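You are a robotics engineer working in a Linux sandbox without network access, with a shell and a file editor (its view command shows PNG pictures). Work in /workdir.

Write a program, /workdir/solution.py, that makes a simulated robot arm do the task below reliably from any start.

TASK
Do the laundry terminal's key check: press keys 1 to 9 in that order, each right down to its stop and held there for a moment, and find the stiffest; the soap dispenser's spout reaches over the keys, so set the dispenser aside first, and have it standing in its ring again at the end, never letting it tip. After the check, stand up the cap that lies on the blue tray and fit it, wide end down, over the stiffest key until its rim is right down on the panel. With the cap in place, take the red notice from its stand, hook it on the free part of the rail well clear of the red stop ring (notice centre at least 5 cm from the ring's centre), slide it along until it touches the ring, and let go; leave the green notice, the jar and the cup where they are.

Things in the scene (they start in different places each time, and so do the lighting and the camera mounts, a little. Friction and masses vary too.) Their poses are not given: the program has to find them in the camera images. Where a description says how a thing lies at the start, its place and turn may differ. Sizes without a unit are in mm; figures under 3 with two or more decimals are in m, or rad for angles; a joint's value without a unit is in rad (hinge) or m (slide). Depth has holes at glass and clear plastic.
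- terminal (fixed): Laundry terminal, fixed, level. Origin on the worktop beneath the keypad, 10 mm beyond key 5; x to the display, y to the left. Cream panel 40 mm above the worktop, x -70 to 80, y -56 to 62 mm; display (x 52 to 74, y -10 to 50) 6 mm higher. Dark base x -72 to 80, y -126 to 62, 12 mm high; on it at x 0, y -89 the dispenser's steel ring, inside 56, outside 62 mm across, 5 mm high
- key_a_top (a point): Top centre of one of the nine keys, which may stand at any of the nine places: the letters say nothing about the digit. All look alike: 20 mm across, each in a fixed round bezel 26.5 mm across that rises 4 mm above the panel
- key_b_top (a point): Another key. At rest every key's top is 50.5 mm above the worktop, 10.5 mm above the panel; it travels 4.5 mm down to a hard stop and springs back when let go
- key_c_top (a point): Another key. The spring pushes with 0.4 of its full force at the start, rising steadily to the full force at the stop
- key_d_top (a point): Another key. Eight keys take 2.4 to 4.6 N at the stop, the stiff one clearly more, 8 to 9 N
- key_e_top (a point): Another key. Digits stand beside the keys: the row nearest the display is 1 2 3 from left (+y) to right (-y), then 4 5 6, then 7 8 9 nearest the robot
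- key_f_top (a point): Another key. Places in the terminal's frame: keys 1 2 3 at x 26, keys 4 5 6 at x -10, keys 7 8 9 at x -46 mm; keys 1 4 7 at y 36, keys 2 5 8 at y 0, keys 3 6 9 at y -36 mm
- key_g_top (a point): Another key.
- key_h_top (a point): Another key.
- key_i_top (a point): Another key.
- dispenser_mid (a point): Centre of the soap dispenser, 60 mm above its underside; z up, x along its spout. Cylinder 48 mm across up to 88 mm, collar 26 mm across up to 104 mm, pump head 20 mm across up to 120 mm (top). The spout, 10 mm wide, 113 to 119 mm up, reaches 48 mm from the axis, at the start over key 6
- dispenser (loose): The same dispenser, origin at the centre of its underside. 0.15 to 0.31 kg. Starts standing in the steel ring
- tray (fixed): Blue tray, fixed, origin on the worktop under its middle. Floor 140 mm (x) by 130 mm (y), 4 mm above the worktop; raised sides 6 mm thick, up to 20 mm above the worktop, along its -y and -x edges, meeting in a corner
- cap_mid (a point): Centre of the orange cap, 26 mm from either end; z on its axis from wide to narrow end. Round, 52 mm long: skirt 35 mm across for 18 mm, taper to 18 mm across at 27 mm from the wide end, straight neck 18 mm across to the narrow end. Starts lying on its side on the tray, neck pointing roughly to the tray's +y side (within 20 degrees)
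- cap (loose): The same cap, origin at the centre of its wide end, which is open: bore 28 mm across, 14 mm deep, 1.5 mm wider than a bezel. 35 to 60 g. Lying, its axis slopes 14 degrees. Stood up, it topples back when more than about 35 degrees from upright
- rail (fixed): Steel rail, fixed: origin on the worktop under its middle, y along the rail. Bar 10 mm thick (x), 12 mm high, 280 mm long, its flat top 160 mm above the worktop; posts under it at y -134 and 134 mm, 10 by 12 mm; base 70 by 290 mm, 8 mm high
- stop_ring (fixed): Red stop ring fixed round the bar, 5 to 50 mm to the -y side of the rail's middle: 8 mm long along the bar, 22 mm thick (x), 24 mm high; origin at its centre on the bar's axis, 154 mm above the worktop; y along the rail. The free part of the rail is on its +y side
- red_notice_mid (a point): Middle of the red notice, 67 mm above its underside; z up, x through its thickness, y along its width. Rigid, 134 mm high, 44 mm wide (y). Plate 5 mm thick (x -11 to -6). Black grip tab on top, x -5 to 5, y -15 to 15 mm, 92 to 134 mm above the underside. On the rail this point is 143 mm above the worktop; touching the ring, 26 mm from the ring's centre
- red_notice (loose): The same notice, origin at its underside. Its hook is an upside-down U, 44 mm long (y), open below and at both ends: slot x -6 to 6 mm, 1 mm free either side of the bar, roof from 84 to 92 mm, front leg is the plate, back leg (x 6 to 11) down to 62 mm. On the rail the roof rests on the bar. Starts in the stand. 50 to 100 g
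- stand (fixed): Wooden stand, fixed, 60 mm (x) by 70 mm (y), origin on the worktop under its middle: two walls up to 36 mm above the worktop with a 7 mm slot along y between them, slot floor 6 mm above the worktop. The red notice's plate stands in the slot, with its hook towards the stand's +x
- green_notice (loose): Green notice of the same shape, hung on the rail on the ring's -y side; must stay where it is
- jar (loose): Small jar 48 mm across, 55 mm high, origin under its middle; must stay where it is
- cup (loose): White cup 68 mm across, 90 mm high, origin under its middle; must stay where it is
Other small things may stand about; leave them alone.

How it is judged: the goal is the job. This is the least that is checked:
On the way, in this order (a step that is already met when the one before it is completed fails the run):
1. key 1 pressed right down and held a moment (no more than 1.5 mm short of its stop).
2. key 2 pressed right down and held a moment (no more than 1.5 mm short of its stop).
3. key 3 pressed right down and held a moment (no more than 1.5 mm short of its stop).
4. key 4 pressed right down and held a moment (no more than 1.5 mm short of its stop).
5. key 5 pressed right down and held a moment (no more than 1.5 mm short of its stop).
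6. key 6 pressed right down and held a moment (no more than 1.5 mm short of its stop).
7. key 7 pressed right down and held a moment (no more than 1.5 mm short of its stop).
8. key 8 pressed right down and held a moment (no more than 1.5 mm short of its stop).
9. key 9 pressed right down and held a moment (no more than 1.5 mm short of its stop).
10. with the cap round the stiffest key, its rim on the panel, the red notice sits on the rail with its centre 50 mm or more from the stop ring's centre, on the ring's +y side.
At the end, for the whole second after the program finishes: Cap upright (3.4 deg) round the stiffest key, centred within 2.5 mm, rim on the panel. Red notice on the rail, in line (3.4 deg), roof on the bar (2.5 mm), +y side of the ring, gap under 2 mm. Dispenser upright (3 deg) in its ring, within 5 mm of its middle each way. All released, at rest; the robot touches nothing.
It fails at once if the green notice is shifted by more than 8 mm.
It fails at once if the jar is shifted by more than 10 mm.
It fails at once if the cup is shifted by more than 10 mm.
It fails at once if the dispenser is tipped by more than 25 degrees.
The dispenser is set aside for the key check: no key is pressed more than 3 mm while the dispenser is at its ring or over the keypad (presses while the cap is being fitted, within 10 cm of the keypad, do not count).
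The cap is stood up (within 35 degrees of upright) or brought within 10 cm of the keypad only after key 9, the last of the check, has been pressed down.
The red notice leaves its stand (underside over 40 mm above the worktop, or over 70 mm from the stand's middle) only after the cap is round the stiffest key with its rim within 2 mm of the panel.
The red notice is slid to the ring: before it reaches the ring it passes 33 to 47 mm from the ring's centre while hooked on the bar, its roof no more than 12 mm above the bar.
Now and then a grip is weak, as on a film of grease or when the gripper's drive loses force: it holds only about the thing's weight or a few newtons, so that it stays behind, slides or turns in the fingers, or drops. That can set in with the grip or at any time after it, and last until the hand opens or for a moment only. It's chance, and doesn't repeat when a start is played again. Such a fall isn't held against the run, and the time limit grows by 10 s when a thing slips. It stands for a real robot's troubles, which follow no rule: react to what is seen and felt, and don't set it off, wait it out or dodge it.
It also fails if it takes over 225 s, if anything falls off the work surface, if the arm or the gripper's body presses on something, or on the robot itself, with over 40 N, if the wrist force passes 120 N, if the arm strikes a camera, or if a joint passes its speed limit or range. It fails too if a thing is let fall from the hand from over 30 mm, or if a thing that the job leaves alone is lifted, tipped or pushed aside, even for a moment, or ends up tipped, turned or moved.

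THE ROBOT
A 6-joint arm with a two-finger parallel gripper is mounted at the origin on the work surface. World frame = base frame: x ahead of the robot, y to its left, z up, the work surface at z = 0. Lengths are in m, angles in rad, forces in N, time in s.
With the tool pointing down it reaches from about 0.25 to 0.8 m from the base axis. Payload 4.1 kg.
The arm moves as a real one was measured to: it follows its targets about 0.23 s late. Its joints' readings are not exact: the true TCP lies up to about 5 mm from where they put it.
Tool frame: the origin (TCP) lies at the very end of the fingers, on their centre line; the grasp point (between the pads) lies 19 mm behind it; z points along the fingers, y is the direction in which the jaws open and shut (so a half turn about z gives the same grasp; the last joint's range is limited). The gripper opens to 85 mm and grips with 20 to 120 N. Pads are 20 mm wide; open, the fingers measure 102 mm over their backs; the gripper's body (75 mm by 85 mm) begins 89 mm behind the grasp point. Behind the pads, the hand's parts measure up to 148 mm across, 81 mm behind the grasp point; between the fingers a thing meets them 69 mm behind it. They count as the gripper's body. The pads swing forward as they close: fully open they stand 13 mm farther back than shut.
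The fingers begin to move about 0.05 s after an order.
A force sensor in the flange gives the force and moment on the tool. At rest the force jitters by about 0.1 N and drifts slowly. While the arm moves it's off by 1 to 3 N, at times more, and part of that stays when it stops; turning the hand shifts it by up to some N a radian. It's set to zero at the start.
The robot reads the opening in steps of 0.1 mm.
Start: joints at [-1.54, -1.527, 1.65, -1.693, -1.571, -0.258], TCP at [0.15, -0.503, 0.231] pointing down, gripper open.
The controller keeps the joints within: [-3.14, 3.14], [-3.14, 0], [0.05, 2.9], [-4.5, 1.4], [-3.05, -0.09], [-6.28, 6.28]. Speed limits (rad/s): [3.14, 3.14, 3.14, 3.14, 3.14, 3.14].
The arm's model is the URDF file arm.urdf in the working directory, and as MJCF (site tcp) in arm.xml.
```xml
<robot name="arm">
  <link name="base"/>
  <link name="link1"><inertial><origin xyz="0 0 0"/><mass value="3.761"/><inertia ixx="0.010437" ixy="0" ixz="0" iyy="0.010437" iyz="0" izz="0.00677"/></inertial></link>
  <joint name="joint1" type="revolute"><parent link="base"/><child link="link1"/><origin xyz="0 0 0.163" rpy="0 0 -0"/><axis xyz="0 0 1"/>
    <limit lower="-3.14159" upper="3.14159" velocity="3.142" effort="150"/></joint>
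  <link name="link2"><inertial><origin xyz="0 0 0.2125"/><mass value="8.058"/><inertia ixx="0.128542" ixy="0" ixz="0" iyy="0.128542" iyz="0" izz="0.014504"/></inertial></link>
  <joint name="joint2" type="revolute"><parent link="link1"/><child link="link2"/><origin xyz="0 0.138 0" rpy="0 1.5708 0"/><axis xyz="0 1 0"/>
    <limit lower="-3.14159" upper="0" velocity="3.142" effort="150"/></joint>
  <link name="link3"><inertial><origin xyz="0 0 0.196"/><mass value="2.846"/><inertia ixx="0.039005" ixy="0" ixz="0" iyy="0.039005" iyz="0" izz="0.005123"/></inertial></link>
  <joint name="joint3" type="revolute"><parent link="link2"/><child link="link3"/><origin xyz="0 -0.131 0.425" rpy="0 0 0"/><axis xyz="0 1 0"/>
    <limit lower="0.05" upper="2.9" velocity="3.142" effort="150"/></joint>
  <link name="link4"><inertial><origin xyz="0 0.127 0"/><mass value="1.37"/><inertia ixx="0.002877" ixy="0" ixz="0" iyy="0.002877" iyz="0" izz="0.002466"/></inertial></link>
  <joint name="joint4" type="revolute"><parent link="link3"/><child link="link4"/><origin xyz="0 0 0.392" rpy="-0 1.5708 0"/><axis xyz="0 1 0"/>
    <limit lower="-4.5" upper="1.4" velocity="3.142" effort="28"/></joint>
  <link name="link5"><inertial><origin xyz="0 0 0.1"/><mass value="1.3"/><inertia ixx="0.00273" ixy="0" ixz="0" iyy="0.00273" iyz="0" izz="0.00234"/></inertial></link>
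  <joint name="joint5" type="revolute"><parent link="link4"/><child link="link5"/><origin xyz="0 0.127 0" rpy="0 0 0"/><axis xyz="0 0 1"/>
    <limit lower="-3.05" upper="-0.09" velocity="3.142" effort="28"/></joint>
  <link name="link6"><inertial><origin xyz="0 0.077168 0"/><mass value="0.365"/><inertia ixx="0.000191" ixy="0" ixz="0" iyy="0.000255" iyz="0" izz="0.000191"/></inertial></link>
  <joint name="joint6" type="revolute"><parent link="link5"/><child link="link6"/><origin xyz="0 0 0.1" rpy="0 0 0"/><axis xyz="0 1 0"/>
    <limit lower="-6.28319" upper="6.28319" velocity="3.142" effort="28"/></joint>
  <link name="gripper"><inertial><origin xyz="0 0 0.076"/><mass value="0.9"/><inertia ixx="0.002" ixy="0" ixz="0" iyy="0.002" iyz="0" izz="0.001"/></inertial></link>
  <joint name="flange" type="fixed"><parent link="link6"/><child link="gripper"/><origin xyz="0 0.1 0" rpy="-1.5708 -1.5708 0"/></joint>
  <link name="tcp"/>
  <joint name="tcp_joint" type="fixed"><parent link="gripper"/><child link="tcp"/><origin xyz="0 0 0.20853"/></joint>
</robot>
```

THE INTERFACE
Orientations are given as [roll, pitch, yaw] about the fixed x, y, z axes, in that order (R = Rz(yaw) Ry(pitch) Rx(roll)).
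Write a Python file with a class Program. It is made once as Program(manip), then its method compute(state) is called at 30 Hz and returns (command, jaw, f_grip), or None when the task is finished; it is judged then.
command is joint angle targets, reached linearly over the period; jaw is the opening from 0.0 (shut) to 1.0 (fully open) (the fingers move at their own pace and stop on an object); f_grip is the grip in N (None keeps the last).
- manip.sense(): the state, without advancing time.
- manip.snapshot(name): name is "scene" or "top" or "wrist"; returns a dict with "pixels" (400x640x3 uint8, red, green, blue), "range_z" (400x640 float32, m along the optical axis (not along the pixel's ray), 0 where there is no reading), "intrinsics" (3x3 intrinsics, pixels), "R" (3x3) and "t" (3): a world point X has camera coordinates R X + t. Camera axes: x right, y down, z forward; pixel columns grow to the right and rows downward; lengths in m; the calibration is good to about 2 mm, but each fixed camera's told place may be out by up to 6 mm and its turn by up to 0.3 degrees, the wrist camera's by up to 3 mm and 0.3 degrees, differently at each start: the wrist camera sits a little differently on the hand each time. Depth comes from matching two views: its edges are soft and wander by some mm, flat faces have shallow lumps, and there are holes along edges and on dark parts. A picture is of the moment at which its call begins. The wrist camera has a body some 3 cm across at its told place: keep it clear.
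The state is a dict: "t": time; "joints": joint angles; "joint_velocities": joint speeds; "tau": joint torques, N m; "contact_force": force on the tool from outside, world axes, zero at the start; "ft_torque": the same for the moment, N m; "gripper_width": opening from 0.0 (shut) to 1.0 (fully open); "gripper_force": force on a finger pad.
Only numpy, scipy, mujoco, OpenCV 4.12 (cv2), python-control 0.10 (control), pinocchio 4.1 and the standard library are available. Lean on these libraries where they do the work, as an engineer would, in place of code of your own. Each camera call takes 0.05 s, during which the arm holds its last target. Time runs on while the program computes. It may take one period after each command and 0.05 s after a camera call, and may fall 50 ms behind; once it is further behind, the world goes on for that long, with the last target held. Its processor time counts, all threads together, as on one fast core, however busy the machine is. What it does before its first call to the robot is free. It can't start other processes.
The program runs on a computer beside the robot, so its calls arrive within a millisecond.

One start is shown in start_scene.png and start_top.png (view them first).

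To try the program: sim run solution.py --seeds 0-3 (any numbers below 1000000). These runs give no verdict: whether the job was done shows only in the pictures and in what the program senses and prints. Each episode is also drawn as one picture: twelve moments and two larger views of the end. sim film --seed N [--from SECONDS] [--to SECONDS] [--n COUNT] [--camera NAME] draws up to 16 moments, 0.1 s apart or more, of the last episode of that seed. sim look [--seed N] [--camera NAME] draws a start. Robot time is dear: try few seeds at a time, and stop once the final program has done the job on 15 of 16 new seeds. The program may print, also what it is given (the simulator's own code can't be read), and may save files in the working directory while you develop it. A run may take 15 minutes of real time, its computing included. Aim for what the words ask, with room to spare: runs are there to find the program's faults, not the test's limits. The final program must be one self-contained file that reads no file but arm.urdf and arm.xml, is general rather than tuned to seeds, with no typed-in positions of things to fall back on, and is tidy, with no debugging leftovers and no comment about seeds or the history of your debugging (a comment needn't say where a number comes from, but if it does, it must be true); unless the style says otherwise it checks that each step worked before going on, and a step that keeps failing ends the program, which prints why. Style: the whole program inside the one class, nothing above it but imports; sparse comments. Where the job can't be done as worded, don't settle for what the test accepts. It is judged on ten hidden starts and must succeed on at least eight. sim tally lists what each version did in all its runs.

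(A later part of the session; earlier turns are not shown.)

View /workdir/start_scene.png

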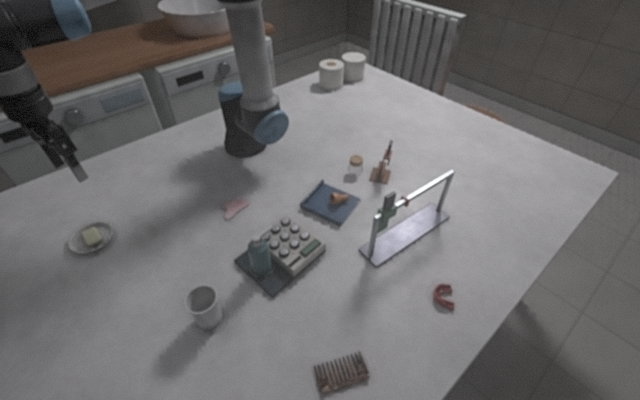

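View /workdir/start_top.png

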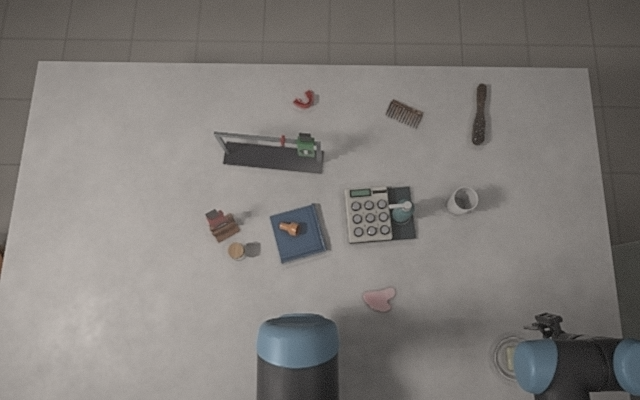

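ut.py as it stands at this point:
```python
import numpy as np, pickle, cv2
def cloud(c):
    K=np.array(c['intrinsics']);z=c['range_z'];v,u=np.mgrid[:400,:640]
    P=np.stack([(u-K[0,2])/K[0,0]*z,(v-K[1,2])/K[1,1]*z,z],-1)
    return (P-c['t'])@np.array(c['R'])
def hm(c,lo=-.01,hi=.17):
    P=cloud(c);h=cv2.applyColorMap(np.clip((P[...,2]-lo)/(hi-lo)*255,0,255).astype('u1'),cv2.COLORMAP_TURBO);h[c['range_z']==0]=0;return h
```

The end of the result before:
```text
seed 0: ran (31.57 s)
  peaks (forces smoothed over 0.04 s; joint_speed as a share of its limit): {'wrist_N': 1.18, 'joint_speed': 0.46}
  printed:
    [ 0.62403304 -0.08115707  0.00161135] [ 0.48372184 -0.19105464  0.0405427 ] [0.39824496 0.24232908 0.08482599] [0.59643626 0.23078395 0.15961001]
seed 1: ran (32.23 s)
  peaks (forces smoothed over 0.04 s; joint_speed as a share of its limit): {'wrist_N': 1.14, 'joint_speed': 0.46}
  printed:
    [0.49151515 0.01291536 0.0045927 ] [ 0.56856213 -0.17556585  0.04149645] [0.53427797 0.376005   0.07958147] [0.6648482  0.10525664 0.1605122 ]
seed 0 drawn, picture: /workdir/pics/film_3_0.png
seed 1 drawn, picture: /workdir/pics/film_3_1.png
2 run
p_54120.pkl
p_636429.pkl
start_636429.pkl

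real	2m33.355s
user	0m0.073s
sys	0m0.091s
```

```bash
cd /workdir; python -c "
from ut import *
np.set_printoptions(precision=4,suppress=True)
for n,f in enumerate(('p_636429','p_54120')):
  log,S=pickle.load(open(f'data/{f}.pkl','rb'))
  W=S[2:]
  for c in W:
    T=c['T'];R=T[:3,:3];P=cloud(c);z=P[...,2][c['range_z']>0]
    print(c['tag'],R.T@(-c['R'].T@c['t']-T[:3,3]),cv2.Rodrigues(R.T@c['R'].T)[0].ravel(),np.median(z[abs(z)<.008]).round(4),c['st']['contact_force'],c['st']['gripper_width'],c['st']['gripper_force'])
  I=[W[i]['pixels'][...,::-1] for i in (0,1,2,5,7,9,10,11,13,14,15,6)]
  cv2.imwrite(f'pics/m{n}.png',np.vstack([np.hstack(I[i:i+3]) for i in (0,3,6,9)]))
  I=[hm(W[i]) for i in (0,1,2,5,7,9,10,11,13,14,15,6)]
  cv2.imwrite(f'pics/h{n}.png',np.vstack([np.hstack(I[i:i+3]) for i in (0,3,6,9)]))
for l in log[85:150:2]: print(round(l['t'],2),l['Tc'][:3,3],l['T'][:3,3]-l['Tc'][:3,3],l['contact_force'])
"
```

View /workdir/pics/m0.png

View /workdir/pics/h0.png

View /workdir/pics/m1.png

```text
term [ 0.0836  0.001  -0.1891] [-0.2187 -0.2191  1.5606] -0.0005 [-8.9966 -4.321  -0.3801] 0.9996955503512881 0.0
term [ 0.0835  0.001  -0.1891] [-0.2187 -0.2192  1.5607] -0.0002 [-9.0969 -4.3264  0.2545] 0.9996955503512881 0.0
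term [ 0.0835  0.001  -0.1891] [-0.2188 -0.2191  1.5607] -0.0003 [ -6.1579 -14.7931  -0.1085] 0.9996955503512881 0.0
term [ 0.0836  0.001  -0.1891] [-0.2187 -0.2191  1.5606] -0.0002 [-8.8033 -4.5739  0.2257] 0.9996955503512881 0.0
term [ 0.0835  0.001  -0.1891] [-0.2187 -0.2192  1.5607] -0.0002 [ 1.4058 -0.6666 -0.2691] 0.9996955503512881 0.0
term [ 0.0836  0.001  -0.1891] [-0.2187 -0.2192  1.5607] -0.0004 [-8.7844 -4.1287 -0.1444] 0.0 0.0
tray [ 0.0835  0.001  -0.1891] [-0.2187 -0.2192  1.5607] -0.0005 [-9.216  -4.6303  0.1222] 0.9996955503512881 0.0
tray [ 0.0836  0.001  -0.1891] [-0.2187 -0.2191  1.5607] -0.0001 [-8.7053 -4.2624  0.3223] 0.9996955503512881 0.0
tray [ 0.0836  0.001  -0.1891] [-0.2187 -0.2192  1.5607] -0.0005 [-8.9126 -4.4245  0.0009] 0.9996955503512881 0.0
note [ 0.0835  0.001  -0.1891] [-0.2187 -0.2191  1.5607] -0.0006 [-8.9945 -4.2728 -0.4966] 0.9996955503512881 0.0
note [ 0.0836  0.001  -0.1891] [-0.2187 -0.2192  1.5607] -0.0004 [-8.5441 -4.1982 -0.0127] 0.9996955503512881 0.0
note [ 0.0835  0.001  -0.1891] [-0.2187 -0.2191  1.5607] 0.0 [ -6.0701 -14.6786  -0.1296] 0.9996955503512881 0.0
note [ 0.0835  0.001  -0.1891] [-0.2187 -0.2192  1.5607] -0.0002 [ -5.5776 -15.085   -0.5102] 0.9996955503512881 0.0
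rail [ 0.0836  0.001  -0.1891] [-0.2187 -0.2192  1.5606] -0.0005 [ -6.54   -14.8076   0.1267] 0.9996955503512881 0.0
rail [ 0.0836  0.001  -0.1891] [-0.2187 -0.2191  1.5607] -0.0002 [-9.1633 -4.5582 -0.2275] 0.9996955503512881 0.0
rail [ 0.0835  0.001  -0.1891] [-0.2187 -0.2191  1.5607] -0.0004 [ 1.6027 -0.7674  0.4083] 0.9996955503512881 0.0
term [ 0.0835  0.001  -0.1891] [-0.2187 -0.2191  1.5607] 0.0002 [1.163  6.4145 0.0697] 0.9996955503512881 0.0
term [ 0.0835  0.001  -0.1891] [-0.2187 -0.2191  1.5607] 0.0001 [ 1.8856  6.6973 -0.0584] 0.9996955503512881 0.0
term [ 0.0835  0.001  -0.1891] [-0.2188 -0.2192  1.5607] 0.0001 [-5.4332 10.342  -0.201 ] 0.9996955503512881 0.0
term [ 0.0835  0.001  -0.1891] [-0.2187 -0.2192  1.5607] 0.0002 [ 1.941   6.3225 -0.0444] 0.9996955503512881 0.0
term [ 0.0835  0.001  -0.1891] [-0.2188 -0.2192  1.5607] 0.0001 [-0.8828 -0.6239  0.0852] 0.9996955503512881 0.0
term [ 0.0835  0.001  -0.1891] [-0.2187 -0.2192  1.5606] 0.0002 [ 2.1883  6.6511 -0.1695] 0.0 0.0
tray [ 0.0835  0.001  -0.1891] [-0.2187 -0.2192  1.5607] 0.0003 [2.2287 6.371  0.1081] 0.9996955503512881 0.0
tray [ 0.0835  0.001  -0.1891] [-0.2187 -0.2191  1.5607] 0.0003 [1.6454 6.5612 0.4669] 0.9996955503512881 0.0
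tray [ 0.0835  0.001  -0.1891] [-0.2187 -0.2191  1.5607] 0.0003 [ 2.3041  6.5042 -0.4698] 0.9996955503512881 0.0
note [ 0.0836  0.001  -0.1891] [-0.2187 -0.2192  1.5607] 0.0003 [ 1.7663  5.8449 -0.0048] 0.9996955503512881 0.0
note [ 0.0836  0.001  -0.1891] [-0.2188 -0.2192  1.5607] 0.0002 [2.0059 6.327  0.4247] 0.9996955503512881 0.0
note [ 0.0835  0.001  -0.1891] [-0.2187 -0.2192  1.5607] 0.0001 [-4.7546 10.2468  0.1687] 0.9996955503512881 0.0
note [ 0.0835  0.001  -0.1891] [-0.2187 -0.2192  1.5607] 0.0001 [-4.9671  9.9933 -0.0831] 0.9996955503512881 0.0
rail [ 0.0835  0.001  -0.1891] [-0.2187 -0.2192  1.5607] 0.0003 [-5.07   10.2129 -0.0039] 0.9996955503512881 0.0
rail [ 0.0835  0.001  -0.1891] [-0.2187 -0.2191  1.5606] 0.0003 [2.3397 6.0437 0.0156] 0.9996955503512881 0.0
rail [ 0.0836  0.001  -0.1891] [-0.2187 -0.2192  1.5606] 0.0003 [-0.7801 -0.5828  0.4827] 0.9996955503512881 0.0
2.93 [ 0.5486 -0.1756  0.26  ] [-0.0002 -0.0002  0.    ] [1.3267 6.3654 0.1103]
3.0 [ 0.5486 -0.1756  0.2591] [-0.0001 -0.0001  0.0009] [1.163  6.4145 0.0697]
3.12 [ 0.5485 -0.1756  0.2526] [-0.     -0.0001  0.0074] [1.6704 6.4606 0.0986]
3.18 [ 0.5486 -0.1756  0.2412] [ 0.     -0.0001  0.0185] [1.5635 6.5409 0.4786]
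3.25 [ 0.5486 -0.1756  0.2262] [ 0.0001 -0.0001  0.0312] [2.2567 7.1211 0.3208]
3.32 [ 0.5486 -0.1756  0.2093] [ 0.0003 -0.0002  0.043 ] [1.4688 6.6184 0.7724]
3.38 [ 0.5486 -0.1756  0.1921] [ 0.0004 -0.0003  0.0516] [1.8133 5.2572 0.7246]
3.45 [ 0.5486 -0.1756  0.176 ] [ 0.0006 -0.0003  0.056 ] [1.7325 6.8571 2.0033]
3.52 [ 0.5486 -0.1756  0.1626] [ 0.0007 -0.0004  0.0555] [-0.631   6.3228  0.8919]
3.58 [ 0.5485 -0.1756  0.1534] [ 0.0008 -0.0005  0.0497] [ 1.3593  5.9847 -1.5894]
3.65 [ 0.5486 -0.1756  0.15  ] [ 0.0007 -0.0005  0.0384] [ 2.104   6.6156 -2.0516]
3.72 [ 0.5486 -0.1756  0.15  ] [ 0.0006 -0.0004  0.0254] [ 2.2736  6.6299 -0.6933]
3.78 [ 0.5486 -0.1756  0.15  ] [ 0.0004 -0.0002  0.0155] [ 2.5838  7.4615 -0.5821]
3.85 [ 0.5486 -0.1756  0.15  ] [ 0.0001 -0.0001  0.009 ] [ 2.3232  7.0538 -1.2038]
3.92 [ 0.5486 -0.1756  0.15  ] [ 0.0001 -0.      0.0051] [ 1.148   6.9264 -0.6925]
3.98 [ 0.5486 -0.1756  0.15  ] [ 0.0001 -0.0001  0.0029] [1.6782 6.8761 0.0612]
4.05 [ 0.5486 -0.1756  0.15  ] [ 0.     -0.      0.0016] [1.766  7.0062 0.157 ]
4.12 [ 0.5486 -0.1756  0.15  ] [ 0.     -0.      0.0009] [2.0603 6.6959 0.3241]
4.18 [ 0.5486 -0.1756  0.15  ] [0.     0.     0.0005] [1.9215 6.5492 0.1754]
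4.25 [ 0.5486 -0.1756  0.15  ] [ 0.     -0.      0.0003] [ 1.8943  6.4192 -0.0172]
4.37 [ 0.5487 -0.1757  0.15  ] [-0.0001  0.0001  0.0001] [1.8798 6.5248 0.3537]
4.43 [ 0.5489 -0.176   0.15  ] [-0.0004  0.0004  0.    ] [1.8608 6.6294 0.2365]
4.5 [ 0.5494 -0.1764  0.15  ] [-0.0008  0.0008  0.    ] [1.9088 6.8595 0.5821]
4.57 [ 0.5499 -0.177   0.15  ] [-0.0012  0.0013  0.    ] [2.1564 6.7629 0.2394]
4.63 [ 0.5506 -0.1778  0.15  ] [-0.0017  0.0018 -0.    ] [2.7966 6.89   0.2698]
4.7 [ 0.5515 -0.1787  0.15  ] [-0.0022  0.0024 -0.    ] [ 2.137   6.1316 -0.3712]
4.77 [ 0.5524 -0.1797  0.15  ] [-0.0027  0.0029  0.    ] [1.9283 7.0425 0.3134]
4.83 [ 0.5534 -0.1807  0.15  ] [-0.003   0.0033  0.    ] [1.5385 7.585  0.4917]
4.9 [ 0.5544 -0.1819  0.15  ] [-0.0034  0.0037  0.    ] [1.0333 7.8356 0.2078]
4.97 [ 0.5556 -0.1831  0.15  ] [-0.0037  0.004   0.    ] [0.694  6.6421 0.3344]
5.03 [ 0.5567 -0.1843  0.15  ] [-0.0039  0.0042  0.    ] [0.2792 7.8853 0.7648]
5.1 [ 0.5579 -0.1855  0.15  ] [-0.0041  0.0044  0.0001] [ 0.5297  9.4366 -0.1229]
5.17 [ 0.559  -0.1868  0.15  ] [-0.0042  0.0045  0.    ] [-0.1998  8.5668  0.4839]
```

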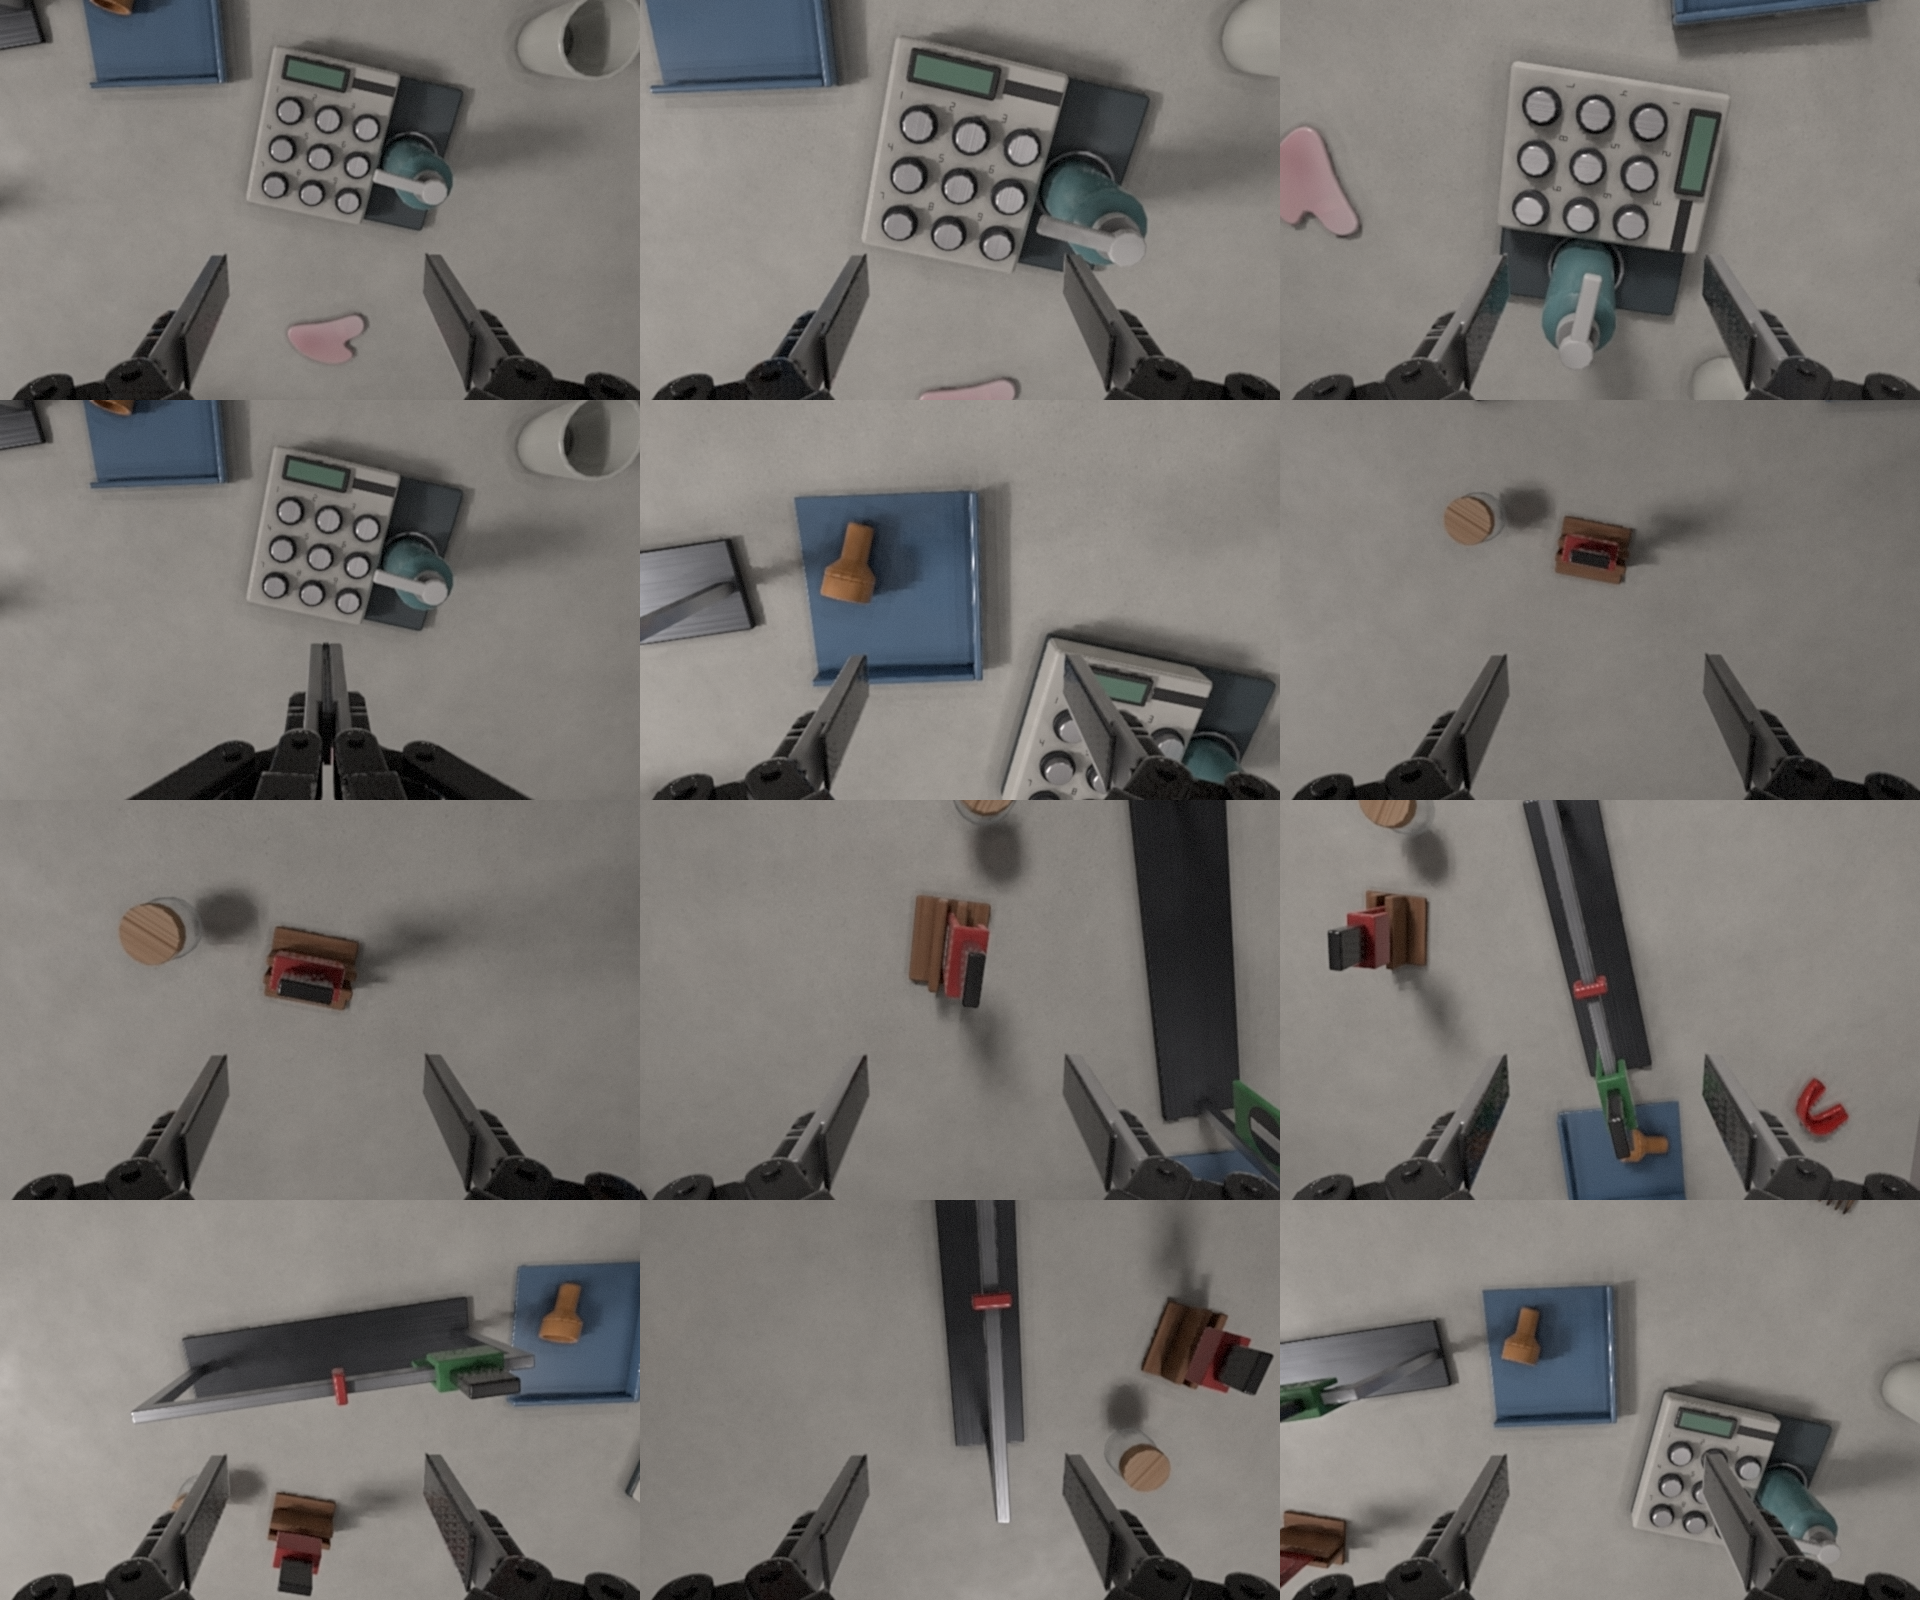

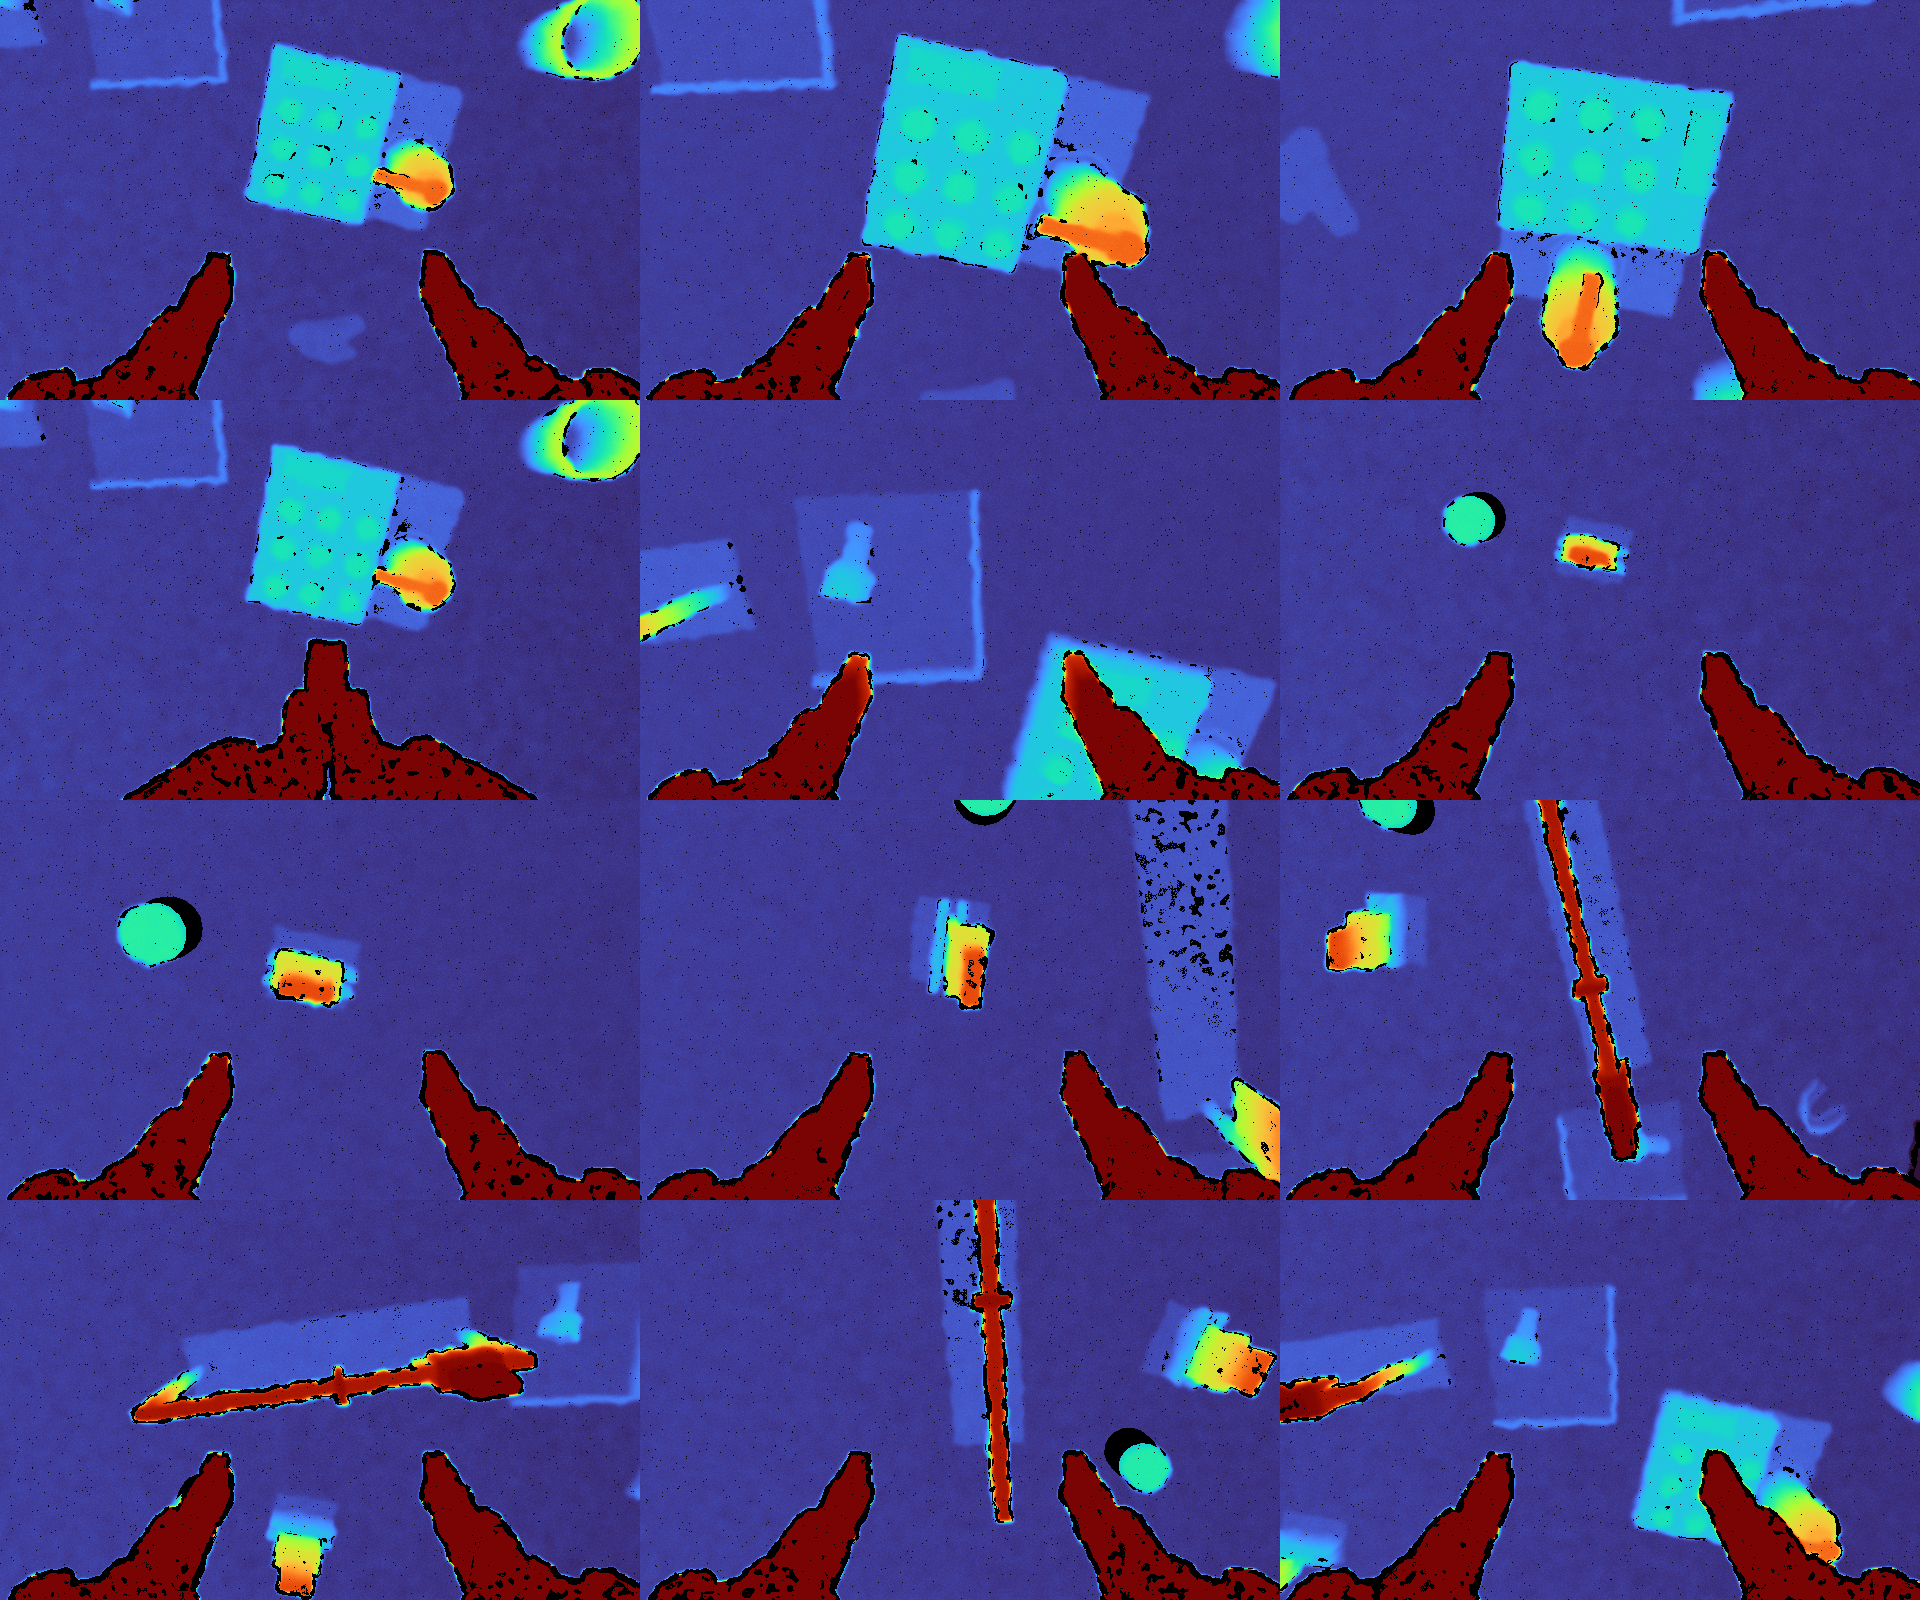

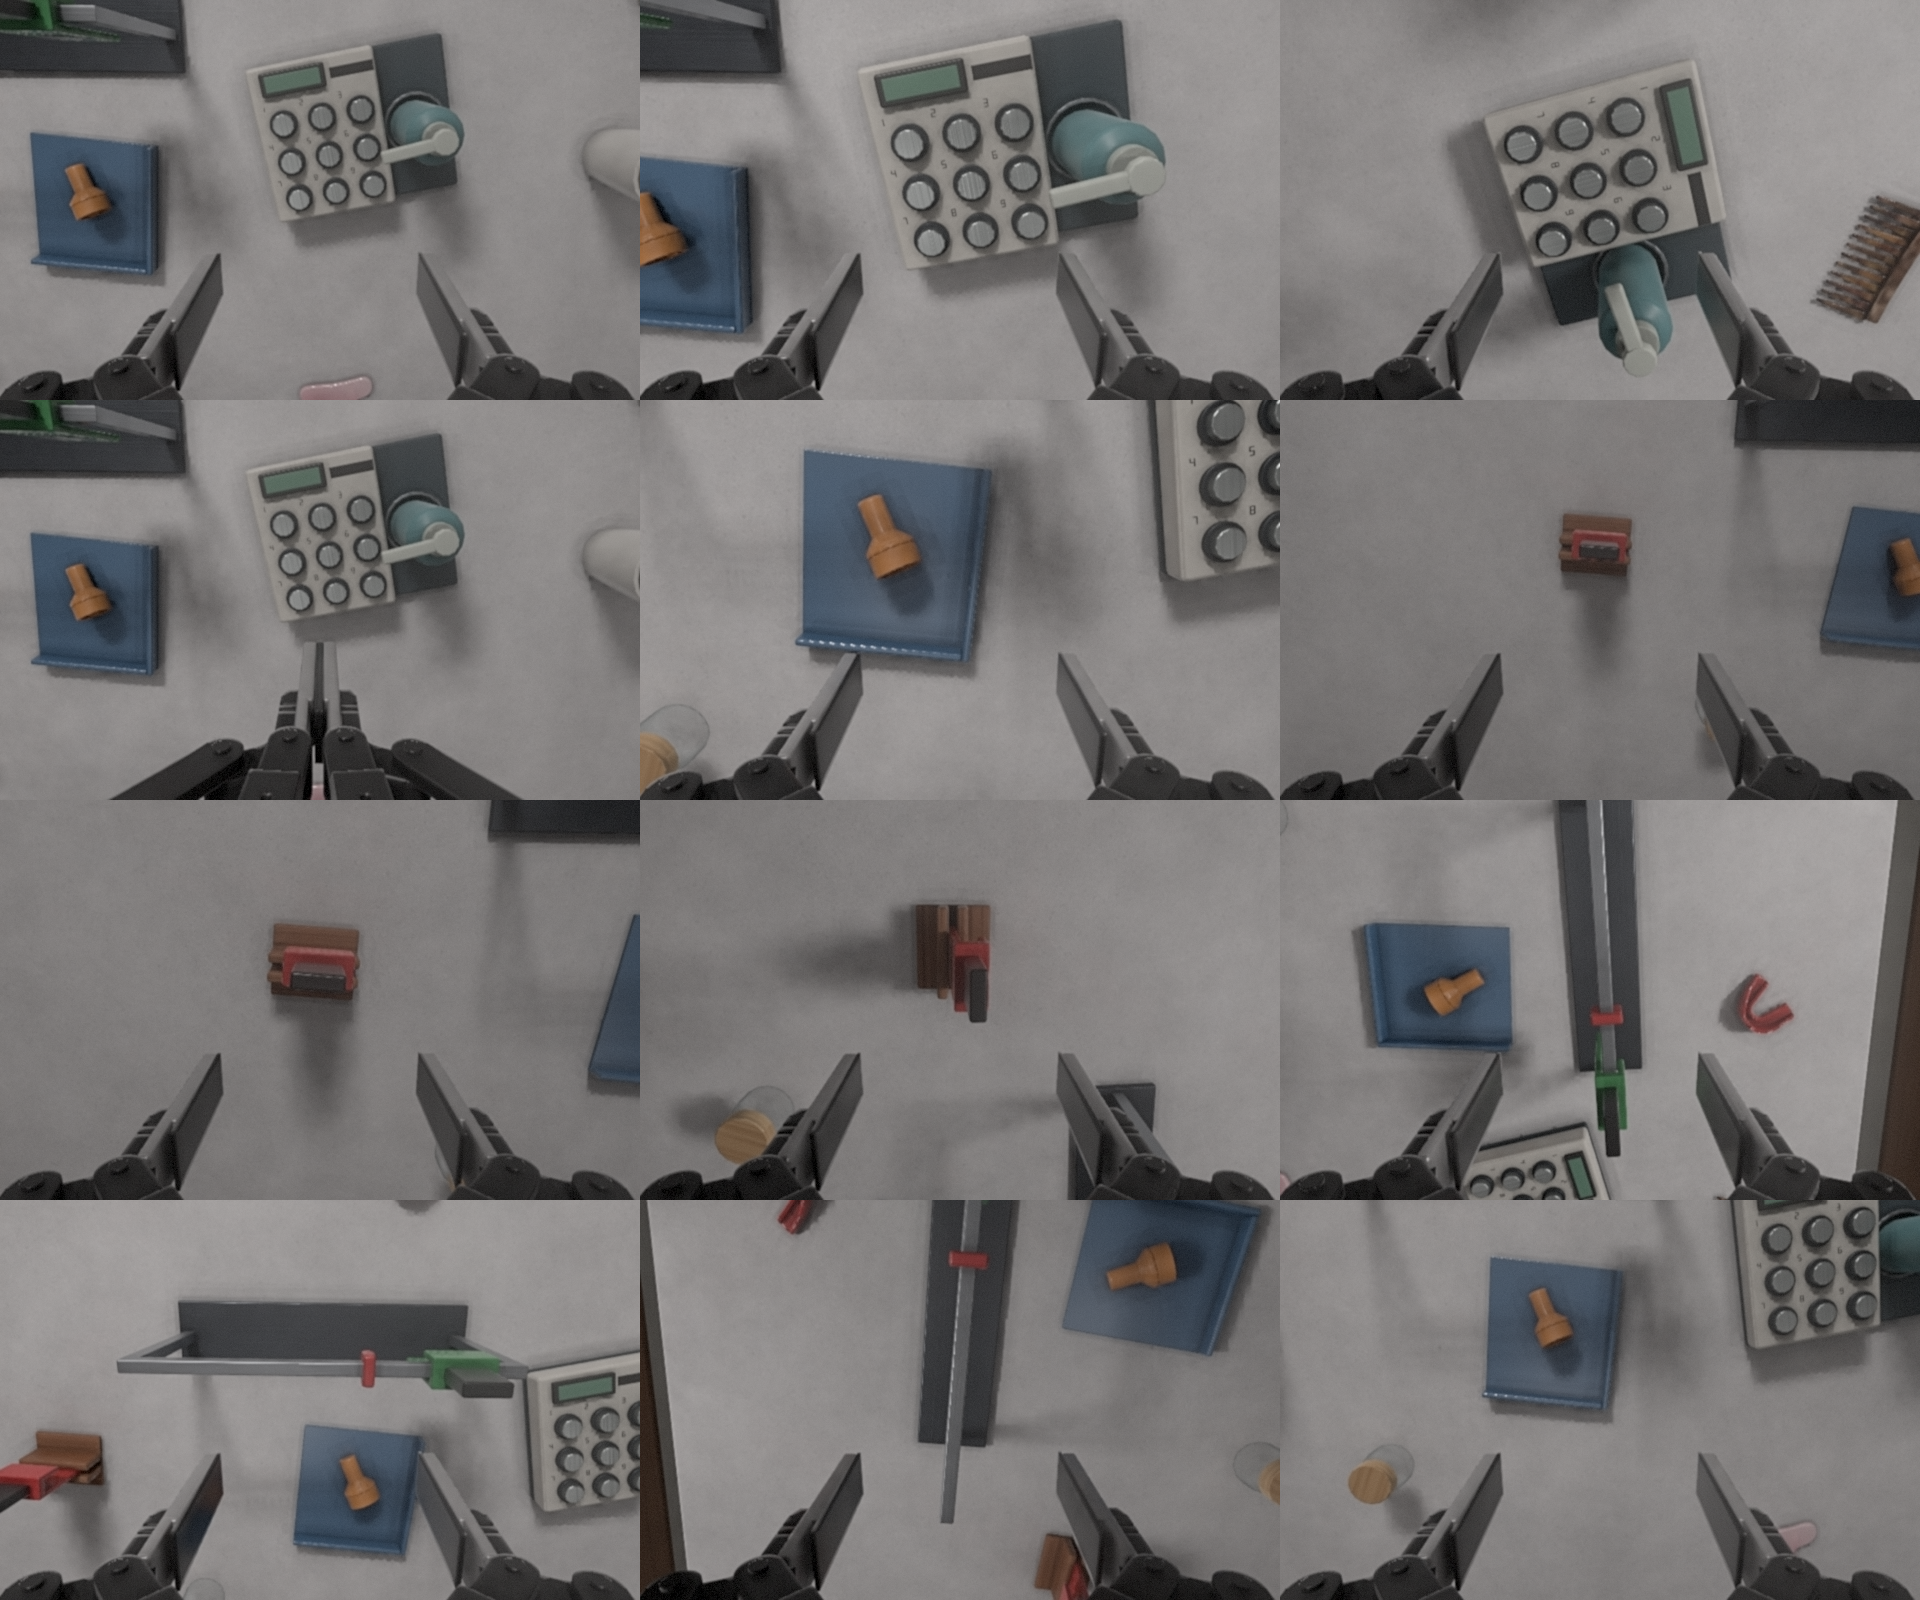

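```bash
cd /workdir; python -c "
from ut import *
pts={'p_636429':{7:[('cap',208,180),('neck',217,140),('tray',280,200)],10:[('lid',152,132),('stand',315,142),('red',305,165),('tab',305,190)],13:[('ring',310,188),('red',90,135),('stand',135,130),('guard',530,310),('green',335,275),('table',500,100)],1:[('teal',440,190),('base',480,120),('panel',300,110)],15:[('lid',505,268),('stand',535,140),('red',570,160)]},
'p_54120':{7:[('cap',252,155),('tray',210,200)],10:[('stand',315,135),('red',315,153),('tab',315,183)],11:[('lid',105,337),('stand',290,140),('red',330,147),('red',320,190)],13:[('ring',327,215),('cap',165,195),('green',330,280)],1:[('teal',440,135)]}}
for f in pts:
  log,S=pickle.load(open(f'data/{f}.pkl','rb'));W=S[2:]
  for i in pts[f]:
    for n,u,v in pts[f][i]:
      p=W[i]['pixels'][v-2:v+3,u-2:u+3];h=cv2.cvtColor(np.ascontiguousarray(p),cv2.COLOR_RGB2HSV).reshape(-1,3).astype(int);h[:,0]=(h[:,0]+30)%180-30
      print(n,p.mean((0,1)).round(),h.min(0),h.max(0))
a=[]
for f in pts:
  log,S=pickle.load(open(f'data/{f}.pkl','rb'));W=S[2:]
  a.append(np.hstack([W[1]['pixels'][100:230,250:380],W[11]['pixels'][95:225,250:380],W[15]['pixels'][40:170,270:400]]))
cv2.imwrite('pics/m.png',cv2.resize(np.vstack(a)[...,::-1],None,fx=4,fy=4,interpolation=cv2.INTER_NEAREST))
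"
```

View /workdir/pics/m.png

```text
cap [130.  89.  56.] [ 13 135 116] [ 14 160 140]
neck [113.  76.  49.] [ 13 138 106] [ 13 149 118]
tray [ 76.  96. 118.] [105  86 113] [106  95 122]
lid [125.  98.  79.] [ 12  86 106] [ 13 111 138]
stand [82. 57. 42.] [ 10 118  66] [ 11 139  91]
red [58. 17. 17.] [ -1 151  38] [  1 242  75]
tab [29. 28. 28.] [-15   8  22] [15 21 35]
ring [148.  73.  73.] [  0  94 125] [  0 165 184]
red [73. 23. 23.] [ -1 146  41] [  1 249 108]
stand [67. 45. 33.] [ 10 117  52] [ 11 144  85]
guard [106.  67.  65.] [ 1 46 94] [  5 173 118]
green [ 70. 103.  75.] [63 57 81] [ 66  96 124]
table [142. 138. 132.] [ 15  16 138] [ 18  18 146]
teal [65. 85. 85.] [90 54 74] [92 69 91]
base [63. 67. 69.] [100  21  64] [105  27  73]
panel [92. 88. 84.] [13 19 85] [ 17  23 100]
lid [128. 101.  81.] [ 13  86 115] [ 13 104 136]
stand [32. 17.  9.] [  9 150  21] [ 11 255  44]
red [75. 39. 37.] [  1 100  64] [  3 163  84]
cap [147. 105.  73.] [ 12 127 144] [ 13 132 150]
tray [ 78.  91. 107.] [106  67 104] [107  74 111]
stand [91. 66. 54.] [ 9 98 85] [ 10 108  96]
red [127.  76.  75.] [  1  86 100] [  2 135 147]
tab [48. 44. 44.] [ 0 15 44] [ 8 23 55]
lid [111.  88.  66.] [ 15  98 104] [ 15 110 115]
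stand [50. 38. 33.] [ 9 77 43] [ 11 101  56]
red [112.  52.  51.] [  0 133 102] [  1 150 118]
red [52. 34. 33.] [ 0 83 48] [  2 104  57]
ring [117.  56.  56.] [ -1 108  90] [  0 148 139]
cap [140. 100.  70.] [ 12 106 114] [ 13 159 156]
green [58. 95. 63.] [64 93 88] [ 65 107 101]
teal [ 90. 113. 115.] [ 91  53 110] [ 92  58 118]
```

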